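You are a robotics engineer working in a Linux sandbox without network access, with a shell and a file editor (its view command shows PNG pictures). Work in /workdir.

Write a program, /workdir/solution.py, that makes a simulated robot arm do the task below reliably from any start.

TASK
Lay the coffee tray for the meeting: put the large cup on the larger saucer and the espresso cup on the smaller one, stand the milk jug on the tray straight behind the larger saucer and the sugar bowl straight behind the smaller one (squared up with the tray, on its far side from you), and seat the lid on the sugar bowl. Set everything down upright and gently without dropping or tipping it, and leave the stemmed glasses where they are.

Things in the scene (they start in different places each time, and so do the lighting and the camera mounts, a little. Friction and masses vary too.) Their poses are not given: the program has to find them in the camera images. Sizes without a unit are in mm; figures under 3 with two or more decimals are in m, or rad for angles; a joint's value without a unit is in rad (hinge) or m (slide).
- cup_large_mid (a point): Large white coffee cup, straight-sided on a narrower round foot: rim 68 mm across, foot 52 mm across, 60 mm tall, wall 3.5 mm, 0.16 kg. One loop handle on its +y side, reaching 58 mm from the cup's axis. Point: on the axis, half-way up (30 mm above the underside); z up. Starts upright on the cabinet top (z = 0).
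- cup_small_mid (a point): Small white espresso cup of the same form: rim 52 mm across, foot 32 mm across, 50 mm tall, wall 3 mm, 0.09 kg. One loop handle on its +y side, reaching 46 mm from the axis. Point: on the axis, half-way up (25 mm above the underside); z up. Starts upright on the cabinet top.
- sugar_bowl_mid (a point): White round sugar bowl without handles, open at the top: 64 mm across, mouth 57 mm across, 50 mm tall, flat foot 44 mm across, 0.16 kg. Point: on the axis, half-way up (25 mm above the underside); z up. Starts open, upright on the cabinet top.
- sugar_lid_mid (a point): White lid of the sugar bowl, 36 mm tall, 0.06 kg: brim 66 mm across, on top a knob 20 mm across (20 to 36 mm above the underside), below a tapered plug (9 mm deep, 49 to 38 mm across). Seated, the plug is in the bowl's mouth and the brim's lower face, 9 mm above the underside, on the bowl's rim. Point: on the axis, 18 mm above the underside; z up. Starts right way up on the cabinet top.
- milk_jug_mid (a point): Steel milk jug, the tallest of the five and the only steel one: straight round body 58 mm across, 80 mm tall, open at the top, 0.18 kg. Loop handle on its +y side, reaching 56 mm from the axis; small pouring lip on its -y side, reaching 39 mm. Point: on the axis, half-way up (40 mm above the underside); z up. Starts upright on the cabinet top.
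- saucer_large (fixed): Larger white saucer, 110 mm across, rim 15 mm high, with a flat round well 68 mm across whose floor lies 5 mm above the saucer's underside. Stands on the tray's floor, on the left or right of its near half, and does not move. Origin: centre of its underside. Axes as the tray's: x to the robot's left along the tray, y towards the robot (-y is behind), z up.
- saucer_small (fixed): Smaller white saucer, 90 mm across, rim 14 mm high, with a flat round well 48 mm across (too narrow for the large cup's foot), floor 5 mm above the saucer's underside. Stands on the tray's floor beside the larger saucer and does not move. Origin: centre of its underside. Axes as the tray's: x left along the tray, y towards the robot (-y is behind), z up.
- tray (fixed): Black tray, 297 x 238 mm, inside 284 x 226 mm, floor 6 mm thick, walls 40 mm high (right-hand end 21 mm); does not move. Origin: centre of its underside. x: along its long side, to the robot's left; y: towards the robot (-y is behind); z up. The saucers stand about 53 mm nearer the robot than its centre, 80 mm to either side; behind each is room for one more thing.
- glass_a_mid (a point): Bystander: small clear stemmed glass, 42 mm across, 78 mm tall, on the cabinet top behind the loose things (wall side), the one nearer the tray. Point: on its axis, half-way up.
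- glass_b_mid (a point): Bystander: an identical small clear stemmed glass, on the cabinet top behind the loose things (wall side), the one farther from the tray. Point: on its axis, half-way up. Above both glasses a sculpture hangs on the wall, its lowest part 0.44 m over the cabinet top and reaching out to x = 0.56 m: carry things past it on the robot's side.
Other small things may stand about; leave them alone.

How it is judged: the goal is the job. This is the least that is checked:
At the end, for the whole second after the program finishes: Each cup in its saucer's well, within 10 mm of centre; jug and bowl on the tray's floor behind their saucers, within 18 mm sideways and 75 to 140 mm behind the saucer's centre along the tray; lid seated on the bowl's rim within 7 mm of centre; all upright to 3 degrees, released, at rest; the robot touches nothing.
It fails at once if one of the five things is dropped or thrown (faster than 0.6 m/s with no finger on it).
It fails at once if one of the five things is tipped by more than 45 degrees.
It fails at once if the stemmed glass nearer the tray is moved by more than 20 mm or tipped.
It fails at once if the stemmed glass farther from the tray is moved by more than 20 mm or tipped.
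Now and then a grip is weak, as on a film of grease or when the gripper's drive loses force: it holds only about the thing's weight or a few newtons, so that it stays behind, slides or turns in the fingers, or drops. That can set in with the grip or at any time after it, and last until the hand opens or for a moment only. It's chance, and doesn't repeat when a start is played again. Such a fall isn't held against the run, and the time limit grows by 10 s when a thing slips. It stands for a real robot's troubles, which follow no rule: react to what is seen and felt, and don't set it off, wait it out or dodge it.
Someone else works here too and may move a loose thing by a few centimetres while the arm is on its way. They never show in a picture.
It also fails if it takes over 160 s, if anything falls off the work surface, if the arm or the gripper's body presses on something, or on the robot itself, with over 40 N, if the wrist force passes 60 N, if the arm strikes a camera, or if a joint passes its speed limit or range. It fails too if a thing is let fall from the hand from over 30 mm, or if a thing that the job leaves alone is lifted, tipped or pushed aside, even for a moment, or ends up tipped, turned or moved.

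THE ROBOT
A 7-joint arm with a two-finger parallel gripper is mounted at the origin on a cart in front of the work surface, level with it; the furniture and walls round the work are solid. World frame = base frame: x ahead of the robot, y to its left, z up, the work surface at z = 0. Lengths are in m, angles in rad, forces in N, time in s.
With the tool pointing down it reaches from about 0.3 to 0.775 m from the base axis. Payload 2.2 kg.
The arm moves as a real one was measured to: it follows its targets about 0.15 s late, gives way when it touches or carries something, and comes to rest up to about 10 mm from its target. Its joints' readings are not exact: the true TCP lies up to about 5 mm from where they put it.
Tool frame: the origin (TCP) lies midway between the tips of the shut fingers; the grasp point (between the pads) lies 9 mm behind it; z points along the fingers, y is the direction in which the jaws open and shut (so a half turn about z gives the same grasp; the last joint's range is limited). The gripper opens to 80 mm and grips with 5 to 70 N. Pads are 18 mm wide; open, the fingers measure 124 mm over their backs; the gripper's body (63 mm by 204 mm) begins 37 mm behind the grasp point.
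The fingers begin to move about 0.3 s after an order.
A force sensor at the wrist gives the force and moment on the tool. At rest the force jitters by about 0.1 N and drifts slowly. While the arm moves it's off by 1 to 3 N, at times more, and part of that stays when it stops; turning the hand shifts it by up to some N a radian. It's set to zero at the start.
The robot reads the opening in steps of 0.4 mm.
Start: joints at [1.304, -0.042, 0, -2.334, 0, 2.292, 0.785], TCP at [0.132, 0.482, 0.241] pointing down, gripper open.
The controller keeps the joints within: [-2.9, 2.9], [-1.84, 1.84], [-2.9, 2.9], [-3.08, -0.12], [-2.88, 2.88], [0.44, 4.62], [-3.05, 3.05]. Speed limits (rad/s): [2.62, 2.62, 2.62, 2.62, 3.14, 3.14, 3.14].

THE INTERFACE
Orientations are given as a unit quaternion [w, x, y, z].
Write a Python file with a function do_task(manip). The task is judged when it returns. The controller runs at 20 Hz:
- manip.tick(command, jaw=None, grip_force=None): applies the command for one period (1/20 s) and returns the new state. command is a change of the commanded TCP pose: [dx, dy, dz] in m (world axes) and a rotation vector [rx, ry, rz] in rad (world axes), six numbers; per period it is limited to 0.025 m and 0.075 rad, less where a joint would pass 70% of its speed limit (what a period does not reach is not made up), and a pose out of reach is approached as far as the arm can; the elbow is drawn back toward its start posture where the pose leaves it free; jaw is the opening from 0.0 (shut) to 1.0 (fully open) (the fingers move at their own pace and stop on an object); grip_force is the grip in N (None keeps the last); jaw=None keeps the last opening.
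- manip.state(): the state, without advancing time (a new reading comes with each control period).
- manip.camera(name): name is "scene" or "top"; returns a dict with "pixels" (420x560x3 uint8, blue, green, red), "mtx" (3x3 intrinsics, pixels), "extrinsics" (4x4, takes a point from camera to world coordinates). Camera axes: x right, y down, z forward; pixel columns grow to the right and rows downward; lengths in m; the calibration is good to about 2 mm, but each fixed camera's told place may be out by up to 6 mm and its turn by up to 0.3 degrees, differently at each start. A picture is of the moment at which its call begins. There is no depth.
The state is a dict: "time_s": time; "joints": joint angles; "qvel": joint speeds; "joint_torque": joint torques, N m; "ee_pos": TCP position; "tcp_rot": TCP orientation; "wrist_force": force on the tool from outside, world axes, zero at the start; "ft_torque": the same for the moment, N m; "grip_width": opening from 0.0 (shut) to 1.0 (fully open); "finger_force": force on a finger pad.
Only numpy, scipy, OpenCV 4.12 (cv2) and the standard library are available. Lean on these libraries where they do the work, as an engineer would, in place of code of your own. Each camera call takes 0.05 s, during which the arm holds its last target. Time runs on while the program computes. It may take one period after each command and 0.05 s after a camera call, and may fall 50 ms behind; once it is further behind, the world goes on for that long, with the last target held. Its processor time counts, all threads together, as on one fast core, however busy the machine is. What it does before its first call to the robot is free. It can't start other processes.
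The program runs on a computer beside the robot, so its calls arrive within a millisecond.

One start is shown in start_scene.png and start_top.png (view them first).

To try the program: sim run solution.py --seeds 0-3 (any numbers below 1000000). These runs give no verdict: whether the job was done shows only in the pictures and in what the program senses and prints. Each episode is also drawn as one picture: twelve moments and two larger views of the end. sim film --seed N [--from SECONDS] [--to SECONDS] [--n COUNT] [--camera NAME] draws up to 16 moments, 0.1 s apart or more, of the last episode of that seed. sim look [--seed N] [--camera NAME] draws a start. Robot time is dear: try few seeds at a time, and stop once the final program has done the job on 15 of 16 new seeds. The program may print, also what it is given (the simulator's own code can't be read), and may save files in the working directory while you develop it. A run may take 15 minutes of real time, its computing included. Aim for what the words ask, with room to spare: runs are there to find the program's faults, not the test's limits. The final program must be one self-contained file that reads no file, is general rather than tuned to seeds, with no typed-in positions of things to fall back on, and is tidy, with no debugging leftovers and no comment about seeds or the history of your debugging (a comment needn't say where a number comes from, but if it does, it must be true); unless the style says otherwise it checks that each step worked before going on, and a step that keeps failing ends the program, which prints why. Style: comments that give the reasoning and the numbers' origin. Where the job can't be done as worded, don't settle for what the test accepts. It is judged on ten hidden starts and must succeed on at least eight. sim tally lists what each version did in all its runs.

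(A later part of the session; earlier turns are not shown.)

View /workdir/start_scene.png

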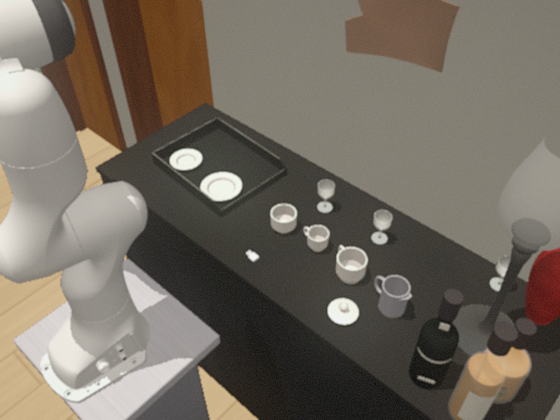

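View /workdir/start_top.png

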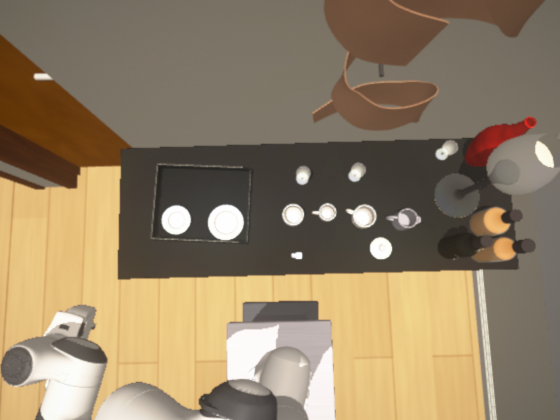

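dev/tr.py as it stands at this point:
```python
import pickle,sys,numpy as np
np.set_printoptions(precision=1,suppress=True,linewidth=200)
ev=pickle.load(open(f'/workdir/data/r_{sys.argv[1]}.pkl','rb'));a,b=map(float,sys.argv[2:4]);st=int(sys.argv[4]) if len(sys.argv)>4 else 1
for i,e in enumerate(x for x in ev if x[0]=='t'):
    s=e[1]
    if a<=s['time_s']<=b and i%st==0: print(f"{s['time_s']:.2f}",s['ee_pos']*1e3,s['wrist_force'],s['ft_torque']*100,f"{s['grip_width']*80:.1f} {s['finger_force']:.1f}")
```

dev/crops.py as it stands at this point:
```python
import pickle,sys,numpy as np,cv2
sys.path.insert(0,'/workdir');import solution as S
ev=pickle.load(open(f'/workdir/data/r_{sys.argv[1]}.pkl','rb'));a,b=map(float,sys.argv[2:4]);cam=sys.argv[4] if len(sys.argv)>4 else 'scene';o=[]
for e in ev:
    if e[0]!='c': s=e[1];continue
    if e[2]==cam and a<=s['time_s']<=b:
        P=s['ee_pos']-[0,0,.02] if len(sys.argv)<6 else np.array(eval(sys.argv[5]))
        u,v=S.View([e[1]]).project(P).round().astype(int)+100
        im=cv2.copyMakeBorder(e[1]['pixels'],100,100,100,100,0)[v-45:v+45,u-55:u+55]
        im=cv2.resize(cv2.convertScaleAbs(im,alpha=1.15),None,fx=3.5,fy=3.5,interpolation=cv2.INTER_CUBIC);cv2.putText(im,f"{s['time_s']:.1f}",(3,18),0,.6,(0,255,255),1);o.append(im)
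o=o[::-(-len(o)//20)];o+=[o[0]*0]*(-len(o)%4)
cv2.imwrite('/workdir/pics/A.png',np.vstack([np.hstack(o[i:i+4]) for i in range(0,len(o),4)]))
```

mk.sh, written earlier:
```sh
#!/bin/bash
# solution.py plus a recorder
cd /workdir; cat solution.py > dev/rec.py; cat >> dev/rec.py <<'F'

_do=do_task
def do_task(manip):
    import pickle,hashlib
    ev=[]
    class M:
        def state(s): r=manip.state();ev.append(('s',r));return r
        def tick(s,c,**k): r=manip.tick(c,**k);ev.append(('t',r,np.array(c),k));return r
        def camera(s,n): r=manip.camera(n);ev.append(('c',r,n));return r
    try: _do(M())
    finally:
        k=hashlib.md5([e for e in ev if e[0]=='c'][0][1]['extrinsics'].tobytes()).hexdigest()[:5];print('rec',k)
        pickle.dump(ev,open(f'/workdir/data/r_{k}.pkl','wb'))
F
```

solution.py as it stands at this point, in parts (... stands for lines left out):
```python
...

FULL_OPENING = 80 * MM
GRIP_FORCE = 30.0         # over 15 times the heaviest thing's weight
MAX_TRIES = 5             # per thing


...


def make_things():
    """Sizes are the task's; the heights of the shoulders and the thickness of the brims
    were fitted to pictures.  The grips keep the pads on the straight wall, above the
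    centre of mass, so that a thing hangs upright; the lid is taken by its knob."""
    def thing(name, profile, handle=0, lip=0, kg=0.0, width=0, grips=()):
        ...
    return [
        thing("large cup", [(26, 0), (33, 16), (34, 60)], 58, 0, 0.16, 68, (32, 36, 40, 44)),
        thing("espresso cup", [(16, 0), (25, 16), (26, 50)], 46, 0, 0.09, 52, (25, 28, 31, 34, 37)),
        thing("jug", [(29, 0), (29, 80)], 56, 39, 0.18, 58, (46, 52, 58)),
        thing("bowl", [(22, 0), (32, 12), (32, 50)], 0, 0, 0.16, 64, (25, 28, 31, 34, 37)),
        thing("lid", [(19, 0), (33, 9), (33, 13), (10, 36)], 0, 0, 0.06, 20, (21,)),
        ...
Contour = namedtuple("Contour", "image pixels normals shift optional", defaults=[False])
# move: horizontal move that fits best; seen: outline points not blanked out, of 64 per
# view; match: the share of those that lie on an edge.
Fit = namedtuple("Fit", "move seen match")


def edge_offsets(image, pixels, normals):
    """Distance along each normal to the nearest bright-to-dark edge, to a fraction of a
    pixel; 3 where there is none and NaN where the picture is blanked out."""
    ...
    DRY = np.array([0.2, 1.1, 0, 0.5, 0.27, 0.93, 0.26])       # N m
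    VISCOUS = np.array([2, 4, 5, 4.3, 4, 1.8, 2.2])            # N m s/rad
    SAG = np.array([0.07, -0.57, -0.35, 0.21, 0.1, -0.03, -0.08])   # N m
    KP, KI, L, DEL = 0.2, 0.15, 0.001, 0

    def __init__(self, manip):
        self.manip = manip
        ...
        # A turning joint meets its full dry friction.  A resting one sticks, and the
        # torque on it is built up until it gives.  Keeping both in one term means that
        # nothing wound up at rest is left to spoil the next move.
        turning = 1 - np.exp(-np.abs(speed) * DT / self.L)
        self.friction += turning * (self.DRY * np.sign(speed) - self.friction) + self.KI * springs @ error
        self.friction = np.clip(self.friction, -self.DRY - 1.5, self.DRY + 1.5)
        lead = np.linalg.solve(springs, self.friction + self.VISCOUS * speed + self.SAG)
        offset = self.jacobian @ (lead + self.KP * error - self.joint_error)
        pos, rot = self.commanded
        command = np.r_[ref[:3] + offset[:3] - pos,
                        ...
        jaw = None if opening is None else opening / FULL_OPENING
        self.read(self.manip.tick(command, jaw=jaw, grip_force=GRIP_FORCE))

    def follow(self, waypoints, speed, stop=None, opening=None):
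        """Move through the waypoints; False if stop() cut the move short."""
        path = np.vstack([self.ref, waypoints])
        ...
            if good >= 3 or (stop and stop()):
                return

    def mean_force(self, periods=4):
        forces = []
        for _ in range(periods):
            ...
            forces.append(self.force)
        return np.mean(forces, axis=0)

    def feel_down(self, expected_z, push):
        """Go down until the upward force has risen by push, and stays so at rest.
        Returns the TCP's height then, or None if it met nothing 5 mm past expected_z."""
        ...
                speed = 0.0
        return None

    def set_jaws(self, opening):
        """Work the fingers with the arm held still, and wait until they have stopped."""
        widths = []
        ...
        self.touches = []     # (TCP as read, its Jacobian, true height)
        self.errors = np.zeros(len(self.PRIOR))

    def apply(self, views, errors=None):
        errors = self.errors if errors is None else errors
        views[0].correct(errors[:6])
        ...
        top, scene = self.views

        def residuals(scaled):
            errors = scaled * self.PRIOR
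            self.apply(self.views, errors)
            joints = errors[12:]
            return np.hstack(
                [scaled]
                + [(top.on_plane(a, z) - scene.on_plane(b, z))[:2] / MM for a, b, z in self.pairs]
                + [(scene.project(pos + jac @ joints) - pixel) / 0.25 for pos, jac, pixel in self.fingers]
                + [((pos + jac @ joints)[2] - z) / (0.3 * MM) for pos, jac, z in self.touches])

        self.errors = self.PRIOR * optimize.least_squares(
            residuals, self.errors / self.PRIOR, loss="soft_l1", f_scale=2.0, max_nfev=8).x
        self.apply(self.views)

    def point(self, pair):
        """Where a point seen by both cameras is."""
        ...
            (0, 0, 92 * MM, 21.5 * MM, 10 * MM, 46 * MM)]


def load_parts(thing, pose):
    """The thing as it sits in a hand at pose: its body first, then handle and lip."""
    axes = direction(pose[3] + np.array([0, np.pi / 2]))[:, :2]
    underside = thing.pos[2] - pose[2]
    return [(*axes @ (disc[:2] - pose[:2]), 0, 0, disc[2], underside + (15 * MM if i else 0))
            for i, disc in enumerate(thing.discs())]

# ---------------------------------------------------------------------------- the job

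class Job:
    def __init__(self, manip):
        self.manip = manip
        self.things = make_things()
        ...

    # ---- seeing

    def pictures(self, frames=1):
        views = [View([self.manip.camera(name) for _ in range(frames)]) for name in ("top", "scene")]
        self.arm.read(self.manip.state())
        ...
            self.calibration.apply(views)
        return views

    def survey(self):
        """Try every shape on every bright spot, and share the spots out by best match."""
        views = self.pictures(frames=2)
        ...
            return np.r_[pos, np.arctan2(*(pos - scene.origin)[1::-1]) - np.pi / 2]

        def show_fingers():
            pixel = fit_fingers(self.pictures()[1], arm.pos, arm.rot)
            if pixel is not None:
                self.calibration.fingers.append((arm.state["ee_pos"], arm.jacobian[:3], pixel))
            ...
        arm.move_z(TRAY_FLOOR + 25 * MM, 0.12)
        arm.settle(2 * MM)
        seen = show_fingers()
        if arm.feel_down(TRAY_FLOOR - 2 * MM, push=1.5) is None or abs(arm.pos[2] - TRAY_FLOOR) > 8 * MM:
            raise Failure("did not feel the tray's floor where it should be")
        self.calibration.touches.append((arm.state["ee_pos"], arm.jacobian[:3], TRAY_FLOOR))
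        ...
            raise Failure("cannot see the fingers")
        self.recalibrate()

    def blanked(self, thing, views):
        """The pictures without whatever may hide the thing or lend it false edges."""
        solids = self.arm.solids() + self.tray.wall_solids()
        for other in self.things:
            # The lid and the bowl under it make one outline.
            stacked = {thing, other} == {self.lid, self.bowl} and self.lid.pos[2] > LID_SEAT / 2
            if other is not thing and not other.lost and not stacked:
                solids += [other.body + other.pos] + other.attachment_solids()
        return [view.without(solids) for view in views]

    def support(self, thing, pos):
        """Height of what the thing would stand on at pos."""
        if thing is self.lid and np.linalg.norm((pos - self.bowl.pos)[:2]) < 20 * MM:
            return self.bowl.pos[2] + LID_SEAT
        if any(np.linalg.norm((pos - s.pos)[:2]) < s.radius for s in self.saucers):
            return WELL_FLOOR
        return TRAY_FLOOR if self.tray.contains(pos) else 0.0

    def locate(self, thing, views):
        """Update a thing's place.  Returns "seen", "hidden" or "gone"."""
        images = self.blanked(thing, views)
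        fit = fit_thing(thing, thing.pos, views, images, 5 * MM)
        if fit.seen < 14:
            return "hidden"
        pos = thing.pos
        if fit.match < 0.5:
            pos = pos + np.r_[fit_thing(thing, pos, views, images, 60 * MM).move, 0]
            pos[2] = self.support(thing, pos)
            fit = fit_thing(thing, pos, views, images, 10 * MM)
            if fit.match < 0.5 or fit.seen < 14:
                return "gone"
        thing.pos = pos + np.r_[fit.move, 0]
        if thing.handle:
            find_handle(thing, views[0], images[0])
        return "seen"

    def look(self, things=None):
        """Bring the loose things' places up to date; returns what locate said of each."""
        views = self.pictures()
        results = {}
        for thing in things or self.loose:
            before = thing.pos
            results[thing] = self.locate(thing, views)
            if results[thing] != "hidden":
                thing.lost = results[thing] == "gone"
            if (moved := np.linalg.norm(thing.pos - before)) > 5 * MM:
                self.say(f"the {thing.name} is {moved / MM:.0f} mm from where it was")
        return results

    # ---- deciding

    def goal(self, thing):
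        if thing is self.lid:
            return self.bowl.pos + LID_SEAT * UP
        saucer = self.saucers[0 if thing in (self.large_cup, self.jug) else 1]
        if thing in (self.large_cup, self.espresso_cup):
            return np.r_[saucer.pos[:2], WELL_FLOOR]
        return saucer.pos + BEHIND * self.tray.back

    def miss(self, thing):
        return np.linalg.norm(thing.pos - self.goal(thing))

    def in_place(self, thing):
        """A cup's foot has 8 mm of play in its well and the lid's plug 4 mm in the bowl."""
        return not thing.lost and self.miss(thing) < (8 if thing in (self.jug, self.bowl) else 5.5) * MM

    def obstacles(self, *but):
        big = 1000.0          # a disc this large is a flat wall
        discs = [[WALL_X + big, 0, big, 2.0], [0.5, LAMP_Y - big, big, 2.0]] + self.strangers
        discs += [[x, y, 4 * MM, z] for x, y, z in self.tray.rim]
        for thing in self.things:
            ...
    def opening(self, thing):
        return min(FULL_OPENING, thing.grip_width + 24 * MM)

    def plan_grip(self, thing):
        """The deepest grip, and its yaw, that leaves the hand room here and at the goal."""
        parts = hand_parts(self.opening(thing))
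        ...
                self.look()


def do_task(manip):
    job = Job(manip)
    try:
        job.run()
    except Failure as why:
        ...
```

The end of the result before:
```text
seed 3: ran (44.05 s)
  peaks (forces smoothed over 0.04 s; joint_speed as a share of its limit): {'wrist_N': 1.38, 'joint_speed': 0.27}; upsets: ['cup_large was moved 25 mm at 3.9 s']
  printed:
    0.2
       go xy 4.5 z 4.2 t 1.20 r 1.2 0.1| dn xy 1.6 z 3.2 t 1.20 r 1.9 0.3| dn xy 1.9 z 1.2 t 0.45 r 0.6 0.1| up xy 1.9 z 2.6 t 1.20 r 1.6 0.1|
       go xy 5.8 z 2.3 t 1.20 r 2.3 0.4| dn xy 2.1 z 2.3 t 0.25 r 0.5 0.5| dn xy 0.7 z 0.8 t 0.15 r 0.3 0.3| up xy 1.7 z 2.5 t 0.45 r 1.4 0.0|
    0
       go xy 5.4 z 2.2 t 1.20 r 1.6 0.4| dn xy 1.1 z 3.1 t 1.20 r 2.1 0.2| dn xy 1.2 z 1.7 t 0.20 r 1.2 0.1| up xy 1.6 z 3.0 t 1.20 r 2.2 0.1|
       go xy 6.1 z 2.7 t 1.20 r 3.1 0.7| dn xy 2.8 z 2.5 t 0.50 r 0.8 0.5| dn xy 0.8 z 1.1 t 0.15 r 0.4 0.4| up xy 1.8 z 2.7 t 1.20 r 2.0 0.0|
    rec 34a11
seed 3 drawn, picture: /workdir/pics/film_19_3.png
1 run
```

```bash
cd /workdir; cat > dev/off3.py <<'E'
import sys,pickle;sys.path.insert(0,'/workdir')
import numpy as np,solution as S
np.set_printoptions(precision=2,suppress=True,linewidth=200)
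class M:
    def __init__(s,d): s.d=d;s.i=0
    def state(s): return s.d['state']
    def camera(s,n): s.i+=1;return s.d[n][s.i%4]
J=[]
for n in range(12):
    j=S.Job(M(pickle.load(open(f'data/s{n}.pkl','rb'))));j.survey();J.append((j,j.blanked(j.jug,j.calibration.views)))
o=[]
for r in (24,25,26,27,28,29):
  for z in (2,4,6,9):
    q=[];d=[]
    for j,im in J:
        t=S.Thing('j',np.array([(r,0),(29,z),(29,80)])*1e-3,grip_width=.058);V=j.calibration.views
        f=[S.fit_thing(t,j.jug.pos,[v],[i],.005) for v,i in zip(V,im)];q.append([x.match for x in f]);d.append(f[1].move-f[0].move)
    o.append((np.mean(q).round(3),r,z,np.mean(q,0),np.mean(d,0)*1e3))
for x in sorted(o,key=lambda x:x[0])[-8:]+o[-1:]:print(x)
E
OMP_NUM_THREADS=1 python3 dev/off3.py; python3 dev/tr.py b30f5 74.9 75.6;python3 dev/crops.py ee39c 54 110
```

View /workdir/pics/A.png

```text
(np.float64(0.801), 27, 4, array([0.79, 0.81]), array([0.25, 0.28]))
(np.float64(0.803), 24, 4, array([0.79, 0.81]), array([0.01, 0.13]))
(np.float64(0.803), 25, 4, array([0.79, 0.81]), array([0.01, 0.13]))
(np.float64(0.803), 26, 4, array([0.79, 0.81]), array([0.05, 0.15]))
(np.float64(0.803), 27, 6, array([0.79, 0.81]), array([0.28, 0.14]))
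(np.float64(0.803), 27, 9, array([0.79, 0.81]), array([ 0.33, -0.  ]))
(np.float64(0.807), 26, 9, array([0.8 , 0.82]), array([-0.09, -0.29]))
(np.float64(0.809), 26, 6, array([0.79, 0.82]), array([-0.07, -0.07]))
(np.float64(0.721), 29, 9, array([0.77, 0.67]), array([0.02, 0.4 ]))
74.92 [ 483.3 -271.4   65.8] [ 0.4 -0.3 -1.5] [-3.5  4.   0.8] 57.1 30.0
74.97 [ 484.2 -263.1   65.8] [-0.  -0.4 -2. ] [-4.7  3.7 -0.7] 57.1 30.0
75.02 [ 485.1 -254.7   65.9] [ 0.1 -0.6 -1.9] [-3.8  2.4  0.5] 57.1 30.0
75.07 [ 486.  -246.3   65.9] [-0.1 -0.2 -2. ] [-5.1  3.1 -0.6] 57.1 30.0
75.12 [ 487.  -237.8   65.9] [-0.2  0.2 -0.9] [-11.7  13.1  34.6] 56.0 23.9
75.17 [ 487.9 -229.4   66. ] [ 0.5 -0.2 -1.7] [-0.3  0.1 -2.9] 56.0 30.0
75.22 [ 488.7 -220.8   65.9] [ 0.4 -0.2 -2.2] [-4.   0.7 -0.7] 56.0 30.0
75.27 [ 489.5 -212.3   65.9] [ 0.5  0.4 -1.4] [-3.7  0.9 -1. ] 56.0 30.0
75.32 [ 490.2 -203.8   66. ] [ 0.8  0.1 -1.3] [-3.4  1.9  0.6] 56.0 30.0
75.37 [ 490.9 -195.4   66.1] [ 0.7  0.1 -0.7] [-3.   0.6 -1.2] 56.0 30.0
75.42 [ 491.6 -187.    66.2] [ 1.2 -0.2 -1.1] [-3.2  1.5 -0.5] 56.0 30.0
75.47 [ 492.2 -178.5   66.3] [ 0.6 -0.6 -1.5] [-3.5  0.4 -0.8] 56.0 30.0
75.52 [ 492.8 -170.1   66.4] [ 0.9  0.  -1.6] [-3.5  0.8 -0.7] 56.0 30.0
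75.57 [ 493.3 -161.5   66.4] [ 0.9 -0.3 -1.6] [-3.5  0.4 -0.9] 56.0 30.0
```

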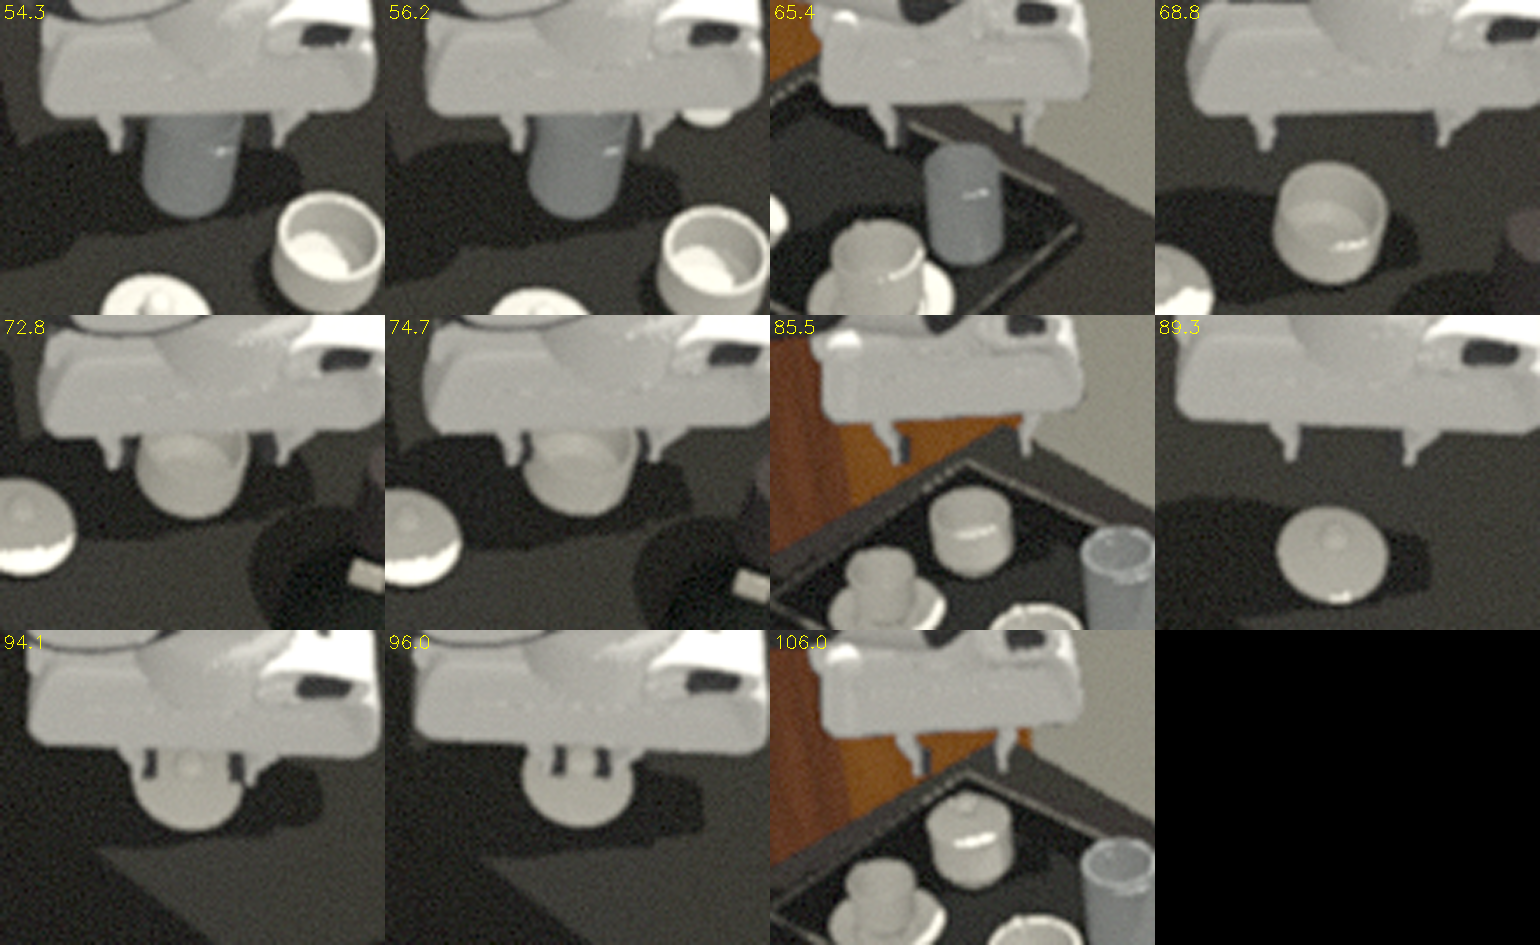

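```bash
cd /workdir; python3 - <<'E'
s=open('solution.py').read()
def rep(a,b):
    global s
    assert s.count(a)==1,a
    s=s.replace(a,b)
def cut(a,b,new):
    global s
    i=s.index(a);j=s.index(b,i);s=s[:i]+new+s[j:]
rep('[(29, 0), (29, 80)]','[(26, 0), (29, 6), (29, 80)]')
rep('the heights of the shoulders and the thickness of the brims\n    were fitted','the shoulders, the jug\'s foot and the thickness of the brims\n    were fitted')
rep("    KP, KI, L, DEL = 0.2, 0.15, 0.001, 0\n","")
rep("DT / self.L)","DT / 0.001)")
rep("self.KI * springs","0.12 * springs")
rep("self.KP * error","0.2 * error")
cut('    def follow(self','    def mean_force','''    def follow(self, waypoints, speed, stop=None, watch=None, opening=None):
        """Move through the waypoints; False if stop() or watch() cut the move short.
        watch takes a picture, which uses up a period: it gets every fourth."""
        path = np.vstack([self.ref, waypoints])
        # A radian of yaw counts as 0.3 m, which keeps the turn under its limit per period.
        arc = np.r_[0, np.cumsum(np.linalg.norm(np.diff(path, axis=0) * [1, 1, 1, 0.3], axis=1))]
        shares = timing(arc[-1], speed, accel=2 * speed)
        for n, share in enumerate(shares):
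            ref = np.array([np.interp(share * arc[-1], arc, column) for column in path.T])
            if watch and n % 4 == 3 and n < len(shares) - 1:
                self.refs = self.refs[1:] + [ref]
                if watch():
                    return False
            else:
                self.step(ref, opening)
                if stop and stop():
                    return False
        return True

    def move_z(self, z, speed, stop=None):
        return self.follow(np.r_[self.ref[:2], z, self.ref[3]], speed, stop)

    def settle(self, tolerance=MM):
        """Wait, 0.8 s at most, until the TCP rests on its reference."""
        good = 0
        for _ in range(16):
            self.step(self.ref)
            good = good + 1 if np.linalg.norm((self.pos - self.ref[:3]) * [1, 1, 0.5]) < tolerance else 0
            if good >= 3:
                return

''')
cut('    def feel_down','    def set_jaws','''    def feel_down(self, highest, lowest, push):
        """Go down until the upward force has risen by push and stays so at rest, expecting
        that between two heights of the TCP.  False if nothing was felt by the lower one."""
        free = self.mean_force()[2]
        speed = 0.0
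        while self.pos[2] > lowest and self.ref[2] > lowest - 10 * MM:
            # Arrive at 10 mm/s: what the arm runs on then adds only a few N.
            speed = min(speed + 0.008, np.clip(2.5 * (self.ref[2] - highest), 0.01, 0.04))
            self.step(self.ref - [0, 0, speed * DT, 0])
            if self.force[2] - free > push:
                if self.mean_force(3)[2] - free > push:
                    return True
                speed = 0.0
        return False

''')
rep('''        if arm.feel_down(TRAY_FLOOR - 2 * MM, push=1.5) is None or abs(arm.pos[2] - TRAY_FLOOR) > 8 * MM:''',
'''        if not arm.feel_down(TRAY_FLOOR + 5 * MM, TRAY_FLOOR - 8 * MM, push=1.5) or arm.pos[2] > TRAY_FLOOR + 8 * MM:''')
cut('    def pictures(self','    def survey','''    def pictures(self, names=("top", "scene"), frames=1):
        views = [View([self.manip.camera(name) for _ in range(frames)]) for name in names]
        if self.calibration:
            for name, view in zip(names, views):
                view.correct(self.calibration.camera_error(name))
        return views

''')
rep("fit_fingers(self.pictures()[1],",'fit_fingers(self.pictures(["scene"], frames=2)[0],')
cut('    def apply(self, views','    def solve','''    def camera_error(self, name):
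        return self.errors[:6] if name == "top" else self.errors[6:12]

    def use(self, errors):
        self.errors = errors
        for name, view in zip(("top", "scene"), self.views):
            view.correct(self.camera_error(name))

''')
rep('''            errors = scaled * self.PRIOR
            self.apply(self.views, errors)
            joints = errors[12:]
''','''            self.use(scaled * self.PRIOR)
            joints = self.errors[12:]
''')
rep('''        self.errors = self.PRIOR * optimize.least_squares(
            residuals, self.errors / self.PRIOR, loss="soft_l1", f_scale=2.0, max_nfev=8).x
        self.apply(self.views)
''','''        self.use(self.PRIOR * optimize.least_squares(
            residuals, self.errors / self.PRIOR, loss="soft_l1", f_scale=2.0, max_nfev=8).x)
''')
cut('    def blanked(self','    def support','''    def blanked(self, thing, views):
        """The pictures without whatever may hide the thing or lend it false edges."""
        solids = self.arm.solids() + self.tray.wall_solids()
        for other in self.things:
            if other is thing or other.lost:
                continue
            body = other.body
            if thing is self.lid and other is self.bowl and thing.pos[2] > LID_SEAT:
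                # The lid overhangs the bowl: blank only what lies well inside both.
                body = body * [0.75, 0.75, 0.9]
            solids += [body + other.pos] + other.attachment_solids()
        return [view.without(solids) for view in views]

''')
cut('    def locate(self','    # ---- deciding','''    def locate(self, thing, views):
        """Update a thing's place, and mark it lost if its place is in view but empty."""
        images = self.blanked(thing, views)
        pos, fit = thing.pos, fit_thing(thing, thing.pos, views, images, 5 * MM)
        if fit.seen < MIN_SEEN and not thing.lost:
            return
        if not convincing(fit):
            # Search round its last place, then round every other bright spot.
            starts = [pos + np.r_[fit_thing(thing, pos, views, images, 60 * MM).move, 0]]
            starts += [spot for spot, radius in bright_spots(views[0], images[0]) if radius > thing.radius / 2]
            for start in starts:
                pos = np.r_[start[:2], self.support(thing, start)]
                fit = fit_thing(thing, pos, views, images, 15 * MM)
                if convincing(fit):
                    break
        thing.lost = not convincing(fit)
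        self.say(f"      DBG {thing.name} seen {fit.seen:.0f} match {fit.match:.2f} d {np.round((pos + np.r_[fit.move, 0] - thing.pos) / MM, 1)} miss {np.linalg.norm(pos + np.r_[fit.move, 0] - self.goal(thing)) / MM:.1f}") if fit.match < 0.65 or np.linalg.norm(fit.move) > 1.5 * MM else None
        if not thing.lost:
            thing.pos = pos + np.r_[fit.move, 0]
            if thing.handle:
                find_handle(thing, views[0], images[0])

    def look(self, things=None):
        """Bring the places of these things, by default all the loose ones, up to date."""
        views = self.pictures()
        for thing in things or self.loose:
            before = thing.pos
            self.locate(thing, views)
            if (moved := np.linalg.norm(thing.pos - before)) > 5 * MM:
                self.say(f"the {thing.name} is {moved / MM:.0f} mm from where it was")

    def sight(self, hold):
        """How far from its place in the hand the held thing appears to the scene camera,
        as a horizontal vector, or None if it cannot be seen.  The camera looks down at
        about 45 degrees, so a slide shows as a move of the same length towards it."""
        hold.track(self.arm.pose())
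        views = self.pictures(["scene"])
        images = self.blanked(hold.thing, views)
        for reach in (2.5 * MM, 25 * MM):
            fit = fit_thing(hold.thing, hold.thing.pos, views, images, reach)
            if convincing(fit) and fit.match > 0.7:
                return fit.move
        return None

    def slide(self, hold):
        """How far the held thing is seen to have moved in the hand."""
        move = self.sight(hold)
        self.dbg.append(None if move is None else round(float(np.linalg.norm(move - hold.first_sight) / MM), 1))
        return 0.0 if move is None else np.linalg.norm(move - hold.first_sight)

''')
rep('''def edge_offsets(''','''def convincing(fit):
    """The right outline in the right place matches 0.6 to 0.95, most others under 0.5."""
    return fit.seen >= MIN_SEEN and fit.match > 0.55


def edge_offsets(''')
rep('''Fit = namedtuple("Fit", "move seen match")
''','''Fit = namedtuple("Fit", "move seen match")
MIN_SEEN = 14             # about a quarter of one outline; less does not fix a place
''')
rep('''class Job:
''','''class Hold:
    """How a thing sits in the hand."""

    def __init__(self, thing, pose, width):
        self.thing, self.width = thing, width
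        self.offset = Rotation.from_euler("z", -pose[3]).apply(thing.pos - pose[:3])
        self.offset[0] = 0.0                  # closing has centred it between the jaws
        self.handle = thing.yaw - pose[3]
        self.first_sight = np.zeros(2)
        self.slid = 0.0                       # how much lower it hangs since
        self.track(pose)

    def track(self, pose):
        self.thing.pos = pose[:3] + Rotation.from_euler("z", pose[3]).apply(self.offset)
        self.thing.yaw = pose[3] + self.handle


class Job:
''')
cut('    def plan_grip(self','\n\ndef do_task','''    def grip_room(self, thing, poses):
        discs = np.array([*self.obstacles(thing), *thing.attachments()])
        return clearance(poses, hand_parts(self.opening(thing)), discs)

    def plan_grip(self, thing):
        """The deepest grip that leaves the hand room here and at the goal, or None."""
        options = []
        for height in thing.grip_heights:
            poses = all_yaws(thing.pos + height * UP)
            room = self.grip_room(thing, poses)
            room_at_goal = clearance(all_yaws(self.goal(thing) + height * UP),
                                     hand_parts(self.opening(thing)), self.obstacles(thing)).max()
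            cost = (crowding(room) + crowding(room_at_goal) + 1.5 * self.hiding(thing.pos) + 0.3 * YAWS ** 2
                    + (height - thing.grip_heights[0]) / (10 * MM))
            options.append((cost.min(), room[cost.argmin()], poses[cost.argmin()]))
        _, room, pose = min(options, key=lambda option: option[0])
        return pose if room > MIN_ROOM else None

    def plan_delivery(self, hold, target):
        """Waypoints that end with the held thing above target, or None."""
        thing, start = hold.thing, self.arm.ref
        hold.track(start)
        load = load_parts(thing, start, hold.slid)
        poses = all_yaws(target - hold.offset[2] * UP)
        poses[:, :3] -= hold.offset[1] * direction(YAWS + np.pi / 2)   # it may sit off the pads' middle
        room = clearance(poses, hand_parts(self.opening(thing)) + load[1:], self.obstacles(thing, *self.saucers))
        cost = crowding(room) + self.hiding(target) + 0.2 * (YAWS - start[3]) ** 2
        for i in cost.argsort()[:3]:
            path = plan_carry(start, poses[i] + [0, 0, hold.slid, 0], hand_parts(hold.width) + load,
                              self.obstacles(thing))
            if room[i] > MIN_ROOM and path is not None:
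                return path
        return None

    # ---- doing

    def bump_guard(self, limit):
        free = self.arm.force
        return lambda: np.linalg.norm(self.arm.force - free) > limit

    def rise(self):
        self.arm.move_z(max(TRAVEL_Z, self.arm.ref[2]), 0.1)

    def travel(self, pos, yaw, opening=None):
        """Move the empty hand, above everything on the cabinet."""
        if self.arm.ref[2] < TRAVEL_Z - MM:
            self.rise()
        self.arm.follow(np.r_[pos[:2], TRAVEL_Z, yaw], 0.33, opening=opening)

    def stand_back_and_look(self, pos):
        """Take the arm out of both cameras' way to pos, or to the whole tray if it is there."""
        on_tray = pos[1] > self.tray.centre[1] - TRAY_HALF[0]
        self.travel([0.42, self.tray.centre[1] - 0.42 if on_tray else pos[1] + 0.26], -0.5)
        self.arm.settle(5 * MM)
        self.look()

    def pick(self, thing, grip):
        """Close the fingers on the thing with the hand at grip."""
        arm, planned = self.arm, thing.pos

        def check(things):
            # Someone may move things while the hand is on its way.
            self.look(things)
            if thing.lost or np.linalg.norm(thing.pos - planned) > 4 * MM:
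                raise Retry("it is no longer where it was")
            thing.pos = planned               # found with the hand out of the way
            if self.grip_room(thing, grip[None])[0] < MIN_ROOM / 2:
                raise Retry("something has come too near it")
            if thing is self.lid and not self.in_place(self.bowl):
                raise Retry("the bowl is not in its place")

        self.travel(grip, grip[3], self.opening(thing))
        arm.settle(4 * MM)
        if not arm.move_z(thing.pos[2] + thing.height + 10 * MM, 0.1, stop=self.bump_guard(6.0)):
            raise Retry("the hand bumped into something")
        arm.settle()
        check(self.loose)
        if not arm.move_z(grip[2], 0.045, stop=self.bump_guard(4.0)):
            raise Retry("the hand bumped into something")
        arm.settle(1.5 * MM)
        check([thing])
        arm.set_jaws(0.0)
        # The pads sink in by up to 2 mm.
        if not -5 * MM < (excess := arm.width - thing.grip_width) < 3 * MM:
            arm.set_jaws(self.opening(thing))
            raise Retry(f"the grip is {excess / MM:+.0f} mm off its width")
        hold = Hold(thing, arm.pose(), arm.width)
        if (move := self.sight(hold)) is not None:
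            hold.first_sight = move
        self.dbg = [np.round(hold.first_sight / MM, 1), np.round((planned - thing.pos) / MM, 1)]
        return hold

    def carry(self, hold, path):
        """Follow the path; False at the first sign of a failing grip or of a knock."""
        arm, bumped = self.arm, self.bump_guard(7.0)

        def felt():
            return arm.width < hold.width - 3 * MM or bumped()

        def seen():
            return self.slide(hold) > 5 * MM

        # A thing that stays behind shows by the end of the lift, before it can be dragged.
        if not arm.move_z(path[0, 2], 0.06, stop=felt):
            return False
        arm.settle(3 * MM)
        return not seen() and arm.follow(path[1:], 0.17, stop=felt, watch=seen)

    def set_down(self, hold, floor):
        """Lower the thing onto a surface at height floor and let go.  False, and still
        holding it, if it meets something higher up than a slide in the fingers explains."""
        arm, thing = self.arm, hold.thing
        z = floor - hold.offset[2]
        felt = arm.feel_down(z + hold.slid + 2 * MM, z - 4 * MM, push=thing.weight + 1.0)
        self.say(f"      DBG touch {felt} {(arm.pos[2] - z) / MM:.1f} xy {np.round((arm.pos - arm.ref[:3])[:2] / MM, 1)} {self.dbg}")
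        if felt and arm.pos[2] - z > thing.height + hold.offset[2]:
            return False
        hold.track(arm.pose())
        thing.pos[2] = floor
        arm.set_jaws(self.opening(thing))
        self.rise()
        return True

    def recover(self, hold):
        """After an interrupted carry.  Returns only if the carry is to go on."""
        arm, thing = self.arm, hold.thing
        for _ in range(8):                    # come to rest, and let the fingers stop
            arm.step(arm.ref)
        slide = self.slide(hold)
        floor = self.support(thing, thing.pos)
        self.say(f"      DBG recover w {arm.width / MM:.1f} slide {slide / MM:.1f} {self.dbg}")
        if arm.width < 2 * MM:
            thing.pos[2] = floor
            self.rise()
            raise Retry("it slipped out of the fingers")
        beside, _ = gaps(arm.ref[None], load_parts(thing, arm.pose(), 0.0), self.obstacles(thing))
        hold.slid = max(slide, 5 * MM)
        # A grip that has given once is not to be trusted: if there is a free surface
        # below, grip afresh.  If not, the thing has to go on, higher by its slide.
        if beside.min() > MIN_ROOM and self.set_down(hold, floor):
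            raise Retry("it moved in the fingers, so it was put down")
        hold.width = arm.width
        hold.first_sight = self.sight(hold) if slide else hold.first_sight
        self.say(f"{thing.name}: the grip gave or it touched something; going on")

    def take_to(self, hold, target):
        """Stand the held thing at target.  False, and still holding it, if that cannot be."""
        for _ in range(3):
            path = self.plan_delivery(hold, target)
            if path is None:
                return False
            if self.carry(hold, path):
                break
            self.recover(hold)
        else:
            return False
        self.arm.settle()
        if hold.thing is self.lid and target[2] > LID_SEAT:
            hold.track(self.arm.pose())
            self.look([self.bowl])
            if np.linalg.norm(self.goal(self.lid) - target) > 5 * MM:
                return False
        return self.set_down(hold, target[2])

    def move(self, thing, grip):
        hold = self.pick(thing, grip)
        home = thing.pos
        if not self.take_to(hold, self.goal(thing)):
            if not self.take_to(hold, home):
                raise Failure(f"nowhere to put the {thing.name} down")
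            raise Retry("its place could not be reached, so it was put back")
        self.say(f"set down the {thing.name}")

    def next_move(self):
        """The next thing and its grip, or None.  Nearest the tray first, which clears the
        way for the others; the lid last."""
        for thing in sorted(self.loose, key=lambda t: (t is self.lid, -t.pos[1])):
            if thing.lost or self.in_place(thing) or thing.tries >= MAX_TRIES:
                continue
            if thing is self.lid and not self.in_place(self.bowl):
                continue
            if (grip := self.plan_grip(thing)) is not None:
                return thing, grip
        return None

    def run(self):
        self.survey()
        self.calibrate()
        while True:
            if (step := self.next_move()) is None:
                # Done or stuck: only a look with the arm out of the way can tell.
                self.stand_back_and_look(self.tray.centre)
                if all(map(self.in_place, self.loose)):
                    self.say("the tray is laid; seen off centre, in mm: "
                             + ", ".join(f"{t.name} {self.miss(t) / MM:.1f}" for t in self.loose))
                    return
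                if self.next_move() is None:
                    self.stand_back_and_look(self.tray.centre - 2 * TRAY_HALF[0] * self.tray.left)
                if (step := self.next_move()) is None:
                    raise Failure("; ".join(f"the {t.name} {self.trouble(t)}"
                                            for t in self.loose if not self.in_place(t)))
            thing, grip = step
            thing.tries += 1
            try:
                self.move(thing, grip)
                if waiting := [t for t in self.loose if not self.in_place(t)]:
                    self.look(waiting)
            except Retry as why:
                self.say(f"{thing.name}: {why}")
                self.stand_back_and_look(thing.pos)

    def trouble(self, thing):
        if thing.lost:
            return "is not to be seen standing upright"
        if thing.tries >= MAX_TRIES:
            return f"is not in place after {MAX_TRIES} tries"
        if thing is self.lid and not self.in_place(self.bowl):
            return "has no bowl to go on"
        return "leaves no room for the hand"
''')
rep('''def load_parts(thing, pose):
    """The thing as it sits in a hand at pose: its body first, then handle and lip."""''','''def load_parts(thing, pose, slid):
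    """The thing in a hand at pose, lower by slid: its body first, then handle and lip."""''')
rep("underside = thing.pos[2] - pose[2]","underside = thing.pos[2] - slid - pose[2]")
rep("MAX_TRIES = 5 ","MIN_ROOM = 3 * MM         # the least gap accepted: about the error that is left\nMAX_TRIES = 5 ")
open('solution.py','w').write(s)
E
dev/mk.sh; time sim run dev/rec.py --seeds 2-5
```

```text
seed 2: stopped at 94.79 s: the program stopped with an error, or used up its computing time (94.79 s, 0.14 s of it while the program computed)
  peaks (forces smoothed over 0.04 s; joint_speed as a share of its limit): {'wrist_N': 8.95, 'joint_speed': 0.33}; upsets: ['cup_large was moved 19 mm at 9.4 s']
  printed:
    Traceback (most recent call last):
      File "/workdir/dev/rec.py", line 1126, in do_task
        pickle.dump(ev,open(f'/workdir/data/r_{k}.pkl','wb'))
        ~~~~~~~~~~~^^^^^^^^^^^^^^^^^^^^^^^^^^^^^^^^^^^^^^^^^^
    OSError: [Errno 27] File too large
      15.1 s  the large cup is 19 mm from where it was
      24.2 s        DBG touch True 0.2 xy [ 0.2 -0.6] [array([-1.5, -0.5]), array([-0.3, -0. , -0. ]), 1.3, 1.1, 0.8, 0.8, 0.9, 0.5, 0.3, None, None, None, None, None, None, 1.8, 0.2, None, None, None]
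      26.5 s  set down the espresso cup
      39.5 s        DBG touch True 0.1 xy [-0.1  0.1] [array([-1.1, -0.4]), array([-0.2,  0.2, -0. ]), 0.4, 0.5, 0.6, 0.3, 0.7, 1.3, 0.7, 0.7, 0.5, 0.5, None, 0.3, 0.3]
      41.6 s  set down the jug
      55.1 s        DBG touch True -0.0 xy [ 0.2 -0.2] [array([-0.7, -0.1]), array([-0.2,  0.1,  0. ]), 0.1, 0.5, 0.0, 0.3, 1.2, 1.1, 1.1, 1.5, 1.4, 1.6, 1.7, 1.8, 2.0, 1.6, 1.0, None, None, None]
      57.2 s  set down the large cup
      72.8 s        DBG touch True 0.3 xy [-0.3 -0.5] [array([0.3, 0.2]), array([ 0., -0.,  0.]), 0.2, 0.3, 0.1, 0.3, 0.8, 0.8, 1.0, 1.4, 1.2, 1.6, 1.9, 1.7, 2.2, 2.6, 2.2, 1.2, None, None, None, None, 1.8, 1.0, 1.4, 1.0, 1.8, 1.5]
      75.0 s  set down the bowl
      88.4 s        DBG bowl seen 32 match 0.82 d [-0.9 -1.3  0. ] miss 1.9
      90.3 s        DBG touch True 0.4 xy [0.8 0. ] [array([-0.4, -0.3]), array([-0.,  0.,  0.]), 0.1, 0.1, 0.3, 0.7, 1.3, 1.0, 1.1, 1.1, 1.1, 1.3, 1.2, 0.8, 1.2, 1.3, None, None, None, 0.5, 0.8, None, None, None, None, None]
      92.2 s  set down the lid
      94.7 s        DBG lid seen 29 match 0.93 d [0.3 1.7 0. ] miss 3.7
      94.7 s  the tray is laid; seen off centre, in mm: large cup 0.3, espresso cup 0.6, jug 0.9, bowl 1.9, lid 3.7
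    rec 64533
seed 3: stopped at 93.58 s: the program stopped with an error, or used up its computing time (93.58 s, 0.18 s of it while the program computed)
  peaks (forces smoothed over 0.04 s; joint_speed as a share of its limit): {'wrist_N': 10.31, 'joint_speed': 0.3}; upsets: ['cup_large was moved 25 mm at 9.5 s']
  printed:
    Traceback (most recent call last):
      File "/workdir/dev/rec.py", line 1126, in do_task
        pickle.dump(ev,open(f'/workdir/data/r_{k}.pkl','wb'))
        ~~~~~~~~~~~^^^^^^^^^^^^^^^^^^^^^^^^^^^^^^^^^^^^^^^^^^
    OSError: [Errno 27] File too large
      13.7 s  the large cup is 25 mm from where it was
      22.1 s        DBG touch True 0.2 xy [-0.4  0.1] [array([-0.7, -0.6]), array([-0.1,  0.1,  0. ]), 0.1, 0.5, 0.3, 0.2, 0.3, 0.8, 0.2, None, 0.2, 0.5]
      24.2 s  set down the jug
      37.2 s        DBG touch True 0.3 xy [ 0.3 -0.1] [array([ 0.3, -0.4]), array([-0.,  0.,  0.]), 0.4, 0.3, 0.3, 0.4, 0.7, 0.4, 0.6, 0.6, 0.4, 0.9, None, None, None, None, None, 1.2, 1.3, 1.1, 1.0, 1.2]
      39.4 s  set down the bowl
      54.6 s        DBG touch True 0.1 xy [-0.  -0.3] [array([0., 0.]), array([-0.1,  0.1, -0. ]), 1.0, 1.2, 1.0, 0.7, 0.6, 0.7, 1.1, 1.1, 0.9, 1.5, 1.3, 1.4, 1.2, None, None, None, None, None, 0.9, None, None, None]
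      56.9 s  set down the espresso cup
      63.0 s        DBG large cup seen 32 match 0.69 d [-1.6 -0.8  0. ] miss 513.8
      70.6 s        DBG touch True -0.0 xy [-0.2  0.1] [array([-0.5, -0.3]), array([-0.,  0., -0.]), 0.4, 0.1, 0.3, 0.3, 0.4, 0.0, 0.7, 0.7, 0.5, 0.5, 0.9, 1.1, 0.9, 1.0, 0.8, 0.7, None, None, None]
      72.7 s  set down the large cup
      86.9 s        DBG touch True 0.3 xy [ 0.2 -0.2] [array([-0.4, -0.1]), array([-0.,  0.,  0.]), 0.2, 0.2, 0.1, 0.0, 0.2, 0.1, 0.3, 0.3, 0.7, 0.2, 0.6, 0.7, 0.5, 0.6, None, None, None, None, 0.9, 0.9, None, None, None, None]
      88.9 s  set down the lid
      91.3 s        DBG bowl seen 15 match 0.11 d [ 4.8 -4.1  0. ] miss 6.5
      91.3 s        DBG lid seen 64 match 0.96 d [0.5 1.6 0. ] miss 2.9
      93.5 s  giving up: the bowl is not to be seen standing upright
    rec 34a11
seed 4: stopped at 94.52 s: the program stopped with an error, or used up its computing time (94.52 s, 0.17 s of it while the program computed)
  peaks (forces smoothed over 0.04 s; joint_speed as a share of its limit): {'wrist_N': 8.34, 'joint_speed': 0.38}
  printed:
    Traceback (most recent call last):
      File "/workdir/dev/rec.py", line 1126, in do_task
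        pickle.dump(ev,open(f'/workdir/data/r_{k}.pkl','wb'))
        ~~~~~~~~~~~^^^^^^^^^^^^^^^^^^^^^^^^^^^^^^^^^^^^^^^^^^
    OSError: [Errno 27] File too large
      22.9 s        DBG touch True 0.0 xy [ 0.  -0.5] [array([-1.2, -0.4]), array([-0.3,  0.1,  0. ]), 0.6, 0.3, 0.7, 0.3, 0.4, 0.6, 0.7, 1.1, None, None, None, None, None]
      25.0 s  set down the large cup
      37.7 s        DBG touch True 0.3 xy [-0.4  0.1] [array([-0.6,  0.1]), array([-0.2,  0.2, -0. ]), 0.5, 0.3, 0.2, 0.3, 0.4, 0.9, 0.7, 0.6, 0.9, 0.3, 0.1, None, 0.5, 1.1, 0.3]
      39.8 s  set down the jug
      54.7 s        DBG touch True -0.2 xy [-0.2 -0.4] [array([-2. ,  0.2]), array([-0.2,  0.1,  0. ]), 0.5, 1.3, 0.4, 0.1, 0.5, 0.6, 0.7, 1.0, 1.7, 1.5, 1.3, 1.7, 1.3, 1.1, None, None, None, None, None, None, None, None, None, None]
      56.9 s  set down the espresso cup
      72.8 s        DBG touch True 0.4 xy [ 0.  -0.2] [array([-0.3, -0. ]), array([-0.,  0.,  0.]), 0.5, 0.5, 0.6, 0.2, 0.2, 0.5, 0.7, 0.3, 0.2, 0.2, 0.3, 0.5, 0.2, 0.5, 0.2, 0.9, 2.1, None, None, None, None, 3.0, 2.0, 1.0, 0.2, 1.8, 0.5]
      75.0 s  set down the bowl
      88.5 s        DBG bowl seen 37 match 0.90 d [-1.2 -1.   0. ] miss 0.8
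      90.0 s        DBG touch True 2.7 xy [0.8 0.1] [array([-0.5,  0.4]), array([-0.1,  0.1,  0. ]), 0.3, 1.4, 1.2, 1.6, 1.7, 1.7, 2.1, 1.8, 2.1, 2.0, 2.0, 1.9, 1.7, 1.9, None, None, None, None, None, 2.0, None, None, None, None]
      91.9 s  set down the lid
      94.4 s  the tray is laid; seen off centre, in mm: large cup 0.5, espresso cup 0.4, jug 0.9, bowl 0.8, lid 3.0
    rec 59e46
seed 5: stopped at 95.66 s: the program stopped with an error, or used up its computing time (95.66 s, 0.16 s of it while the program computed)
  peaks (forces smoothed over 0.04 s; joint_speed as a share of its limit): {'wrist_N': 7.0, 'joint_speed': 0.33}
  printed:
    Traceback (most recent call last):
      File "/workdir/dev/rec.py", line 1126, in do_task
        pickle.dump(ev,open(f'/workdir/data/r_{k}.pkl','wb'))
        ~~~~~~~~~~~^^^^^^^^^^^^^^^^^^^^^^^^^^^^^^^^^^^^^^^^^^
    OSError: [Errno 27] File too large
      16.7 s        DBG jug seen 30 match 0.72 d [-1.5 -0.3  0. ] miss 397.0
      24.4 s        DBG touch True 1.4 xy [-0.1 -0.4] [array([-0.4,  1. ]), array([-0.3,  0. ,  0. ]), 0.8, 1.1, 1.5, 1.7, 0.4, 0.7, 0.3, None, None, 2.4, 1.8, 1.3, 1.6, 2.0, 2.1, 1.6]
      26.5 s  set down the jug
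      30.3 s        DBG large cup seen 51 match 0.81 d [-0.4 -1.5  0. ] miss 506.2
      30.3 s        DBG jug seen 80 match 0.79 d [0.8 1.7 0. ] miss 1.5
      39.8 s        DBG touch True 0.5 xy [-0.4  0.1] [array([-1. , -0.7]), array([-0.2,  0. ,  0. ]), 0.1, 0.4, 0.1, 0.6, 0.5, 0.4, 0.5, 0.9, 0.5, 0.9, 0.4, 0.6, None, None, None, 1.4, 1.3, None, None, None]
      41.9 s  set down the large cup
      55.6 s        DBG touch True 0.2 xy [-0.4 -0. ] [array([-0.5, -0.9]), array([-0. ,  0.1,  0. ]), 0.2, 0.4, 0.1, 0.5, 0.5, 0.4, 0.4, 0.4, 0.3, 0.9, 0.9, 0.4, 0.7, 0.6, 1.2, 1.6, 0.6, 0.4]
      57.8 s  set down the bowl
      72.8 s        DBG touch True -0.0 xy [ 0.1 -0.3] [array([-0.1,  0.3]), array([ 0., -0.,  0.]), 1.4, 0.7, 0.9, 1.0, 0.8, 0.8, 1.2, 1.3, 1.6, 0.9, 1.3, 2.0, 1.6, 1.6, 1.7, 2.0, 2.1, 2.3, None, None, None, None]
      75.1 s  set down the espresso cup
      87.5 s        DBG bowl seen 55 match 0.81 d [-2.2 -0.9  0. ] miss 2.1
      89.4 s        DBG touch True 0.2 xy [ 0.3 -0.1] [array([ 0.1, -0.1]), array([-0.,  0., -0.]), 0.4, 0.4, 0.3, 0.6, 0.4, 0.8, 0.7, 0.8, 1.1, 1.3, 0.8, 0.8, 1.0, 0.7, 0.9, 1.0, 0.5, None, None, None, None]
      91.4 s  set down the lid
      93.4 s        DBG bowl seen 12 match 0.00 d [ 3.3 -6.5  0. ] miss 7.2
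      95.6 s        DBG bowl seen 30 match 0.82 d [2.1 1.  0. ] miss 0.4
      95.6 s  giving up: 
    rec 74fe6
seed 2 drawn, picture: /workdir/pics/film_23_2.png
seed 3 drawn, picture: /workdir/pics/film_23_3.png
seed 4 drawn, picture: /workdir/pics/film_23_4.png
seed 5 drawn, picture: /workdir/pics/film_23_5.png
4 run

real	5m2.316s
user	0m0.022s
sys	0m0.013s
```

View /workdir/pics/film_23_3.png

```bash
cd /workdir; ls -la data | head -30; df -h . | tail -1
```

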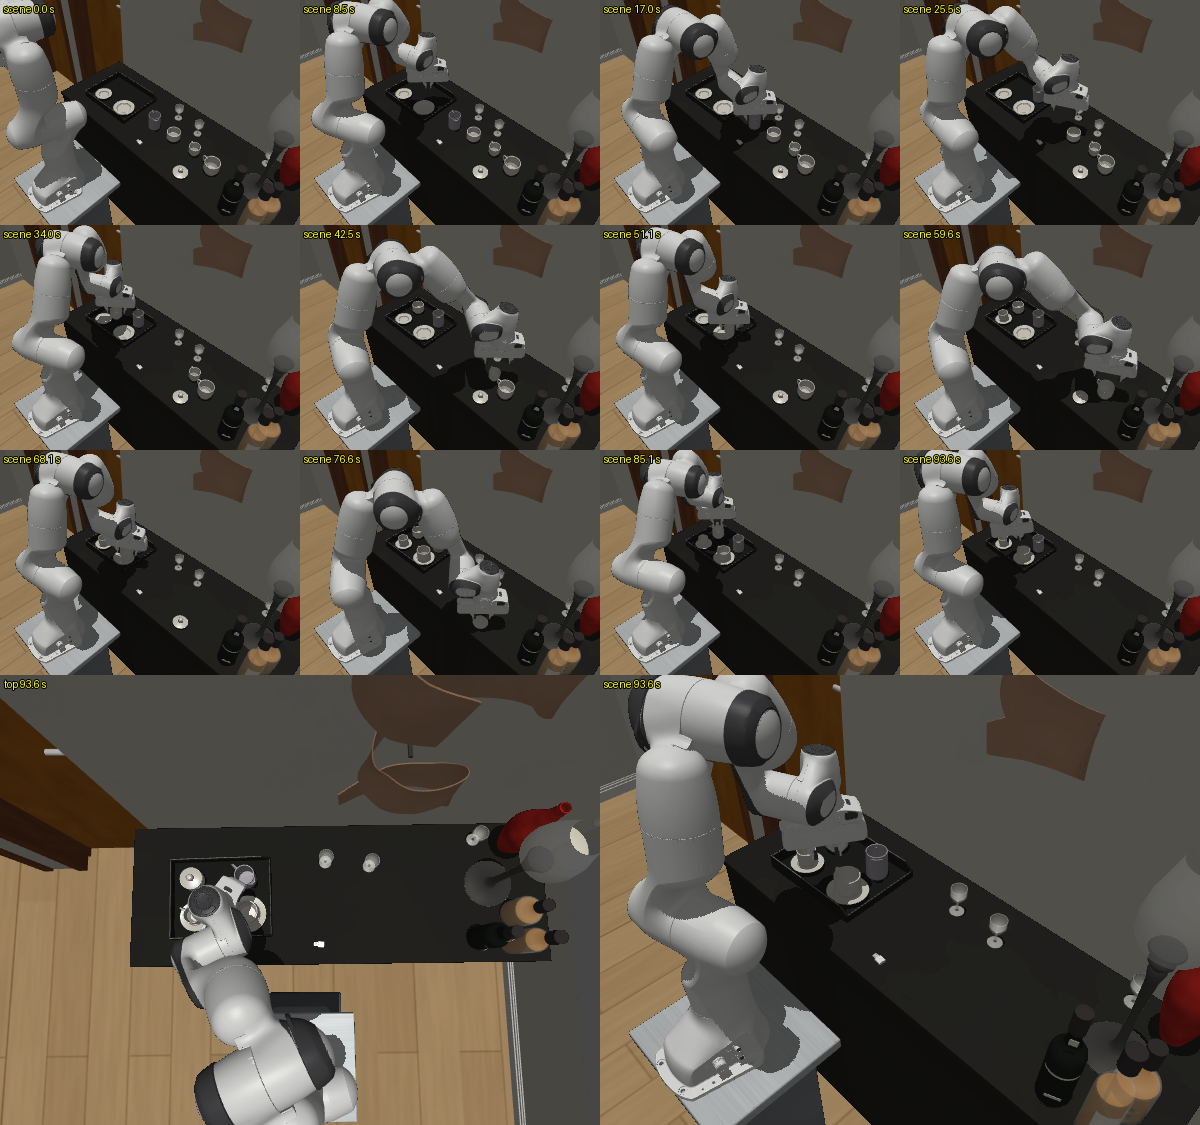

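```text
total 493316
drwxr-xr-x 2 agent agent     4096 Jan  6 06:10 .
drwxr-xr-x 5 agent agent     4096 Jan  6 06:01 ..
-rw-r--r-- 1 agent agent 17424739 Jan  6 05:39 exp1.pkl
-rw-r--r-- 1 agent agent 20380544 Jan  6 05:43 exp2.pkl
-rw-r--r-- 1 agent agent 67108864 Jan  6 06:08 r_34a11.pkl
-rw-r--r-- 1 agent agent 67108864 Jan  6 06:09 r_59e46.pkl
-rw-r--r-- 1 agent agent 67108864 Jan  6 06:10 r_64533.pkl
-rw-r--r-- 1 agent agent 67108864 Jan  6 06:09 r_74fe6.pkl
-rw-r--r-- 1 agent agent 64806853 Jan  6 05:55 r_b30f5.pkl
-rw-r--r-- 1 agent agent 66308958 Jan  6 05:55 r_ee39c.pkl
-rw-r--r-- 1 agent agent  5648212 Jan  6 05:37 s0.pkl
-rw-r--r-- 1 agent agent  5648212 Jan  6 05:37 s1.pkl
-rw-r--r-- 1 agent agent  5648212 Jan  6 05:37 s10.pkl
-rw-r--r-- 1 agent agent  5648212 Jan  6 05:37 s11.pkl
-rw-r--r-- 1 agent agent  5648212 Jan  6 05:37 s2.pkl
-rw-r--r-- 1 agent agent  5648212 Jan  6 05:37 s3.pkl
-rw-r--r-- 1 agent agent  5648212 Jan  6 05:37 s4.pkl
-rw-r--r-- 1 agent agent  5648212 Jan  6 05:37 s5.pkl
-rw-r--r-- 1 agent agent  5648212 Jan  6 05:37 s6.pkl
-rw-r--r-- 1 agent agent  5648212 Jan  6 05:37 s7.pkl
-rw-r--r-- 1 agent agent  5648212 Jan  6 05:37 s8.pkl
-rw-r--r-- 1 agent agent  5648212 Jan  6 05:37 s9.pkl
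/dev/vda        252G  2.6G   79G   4% /
```

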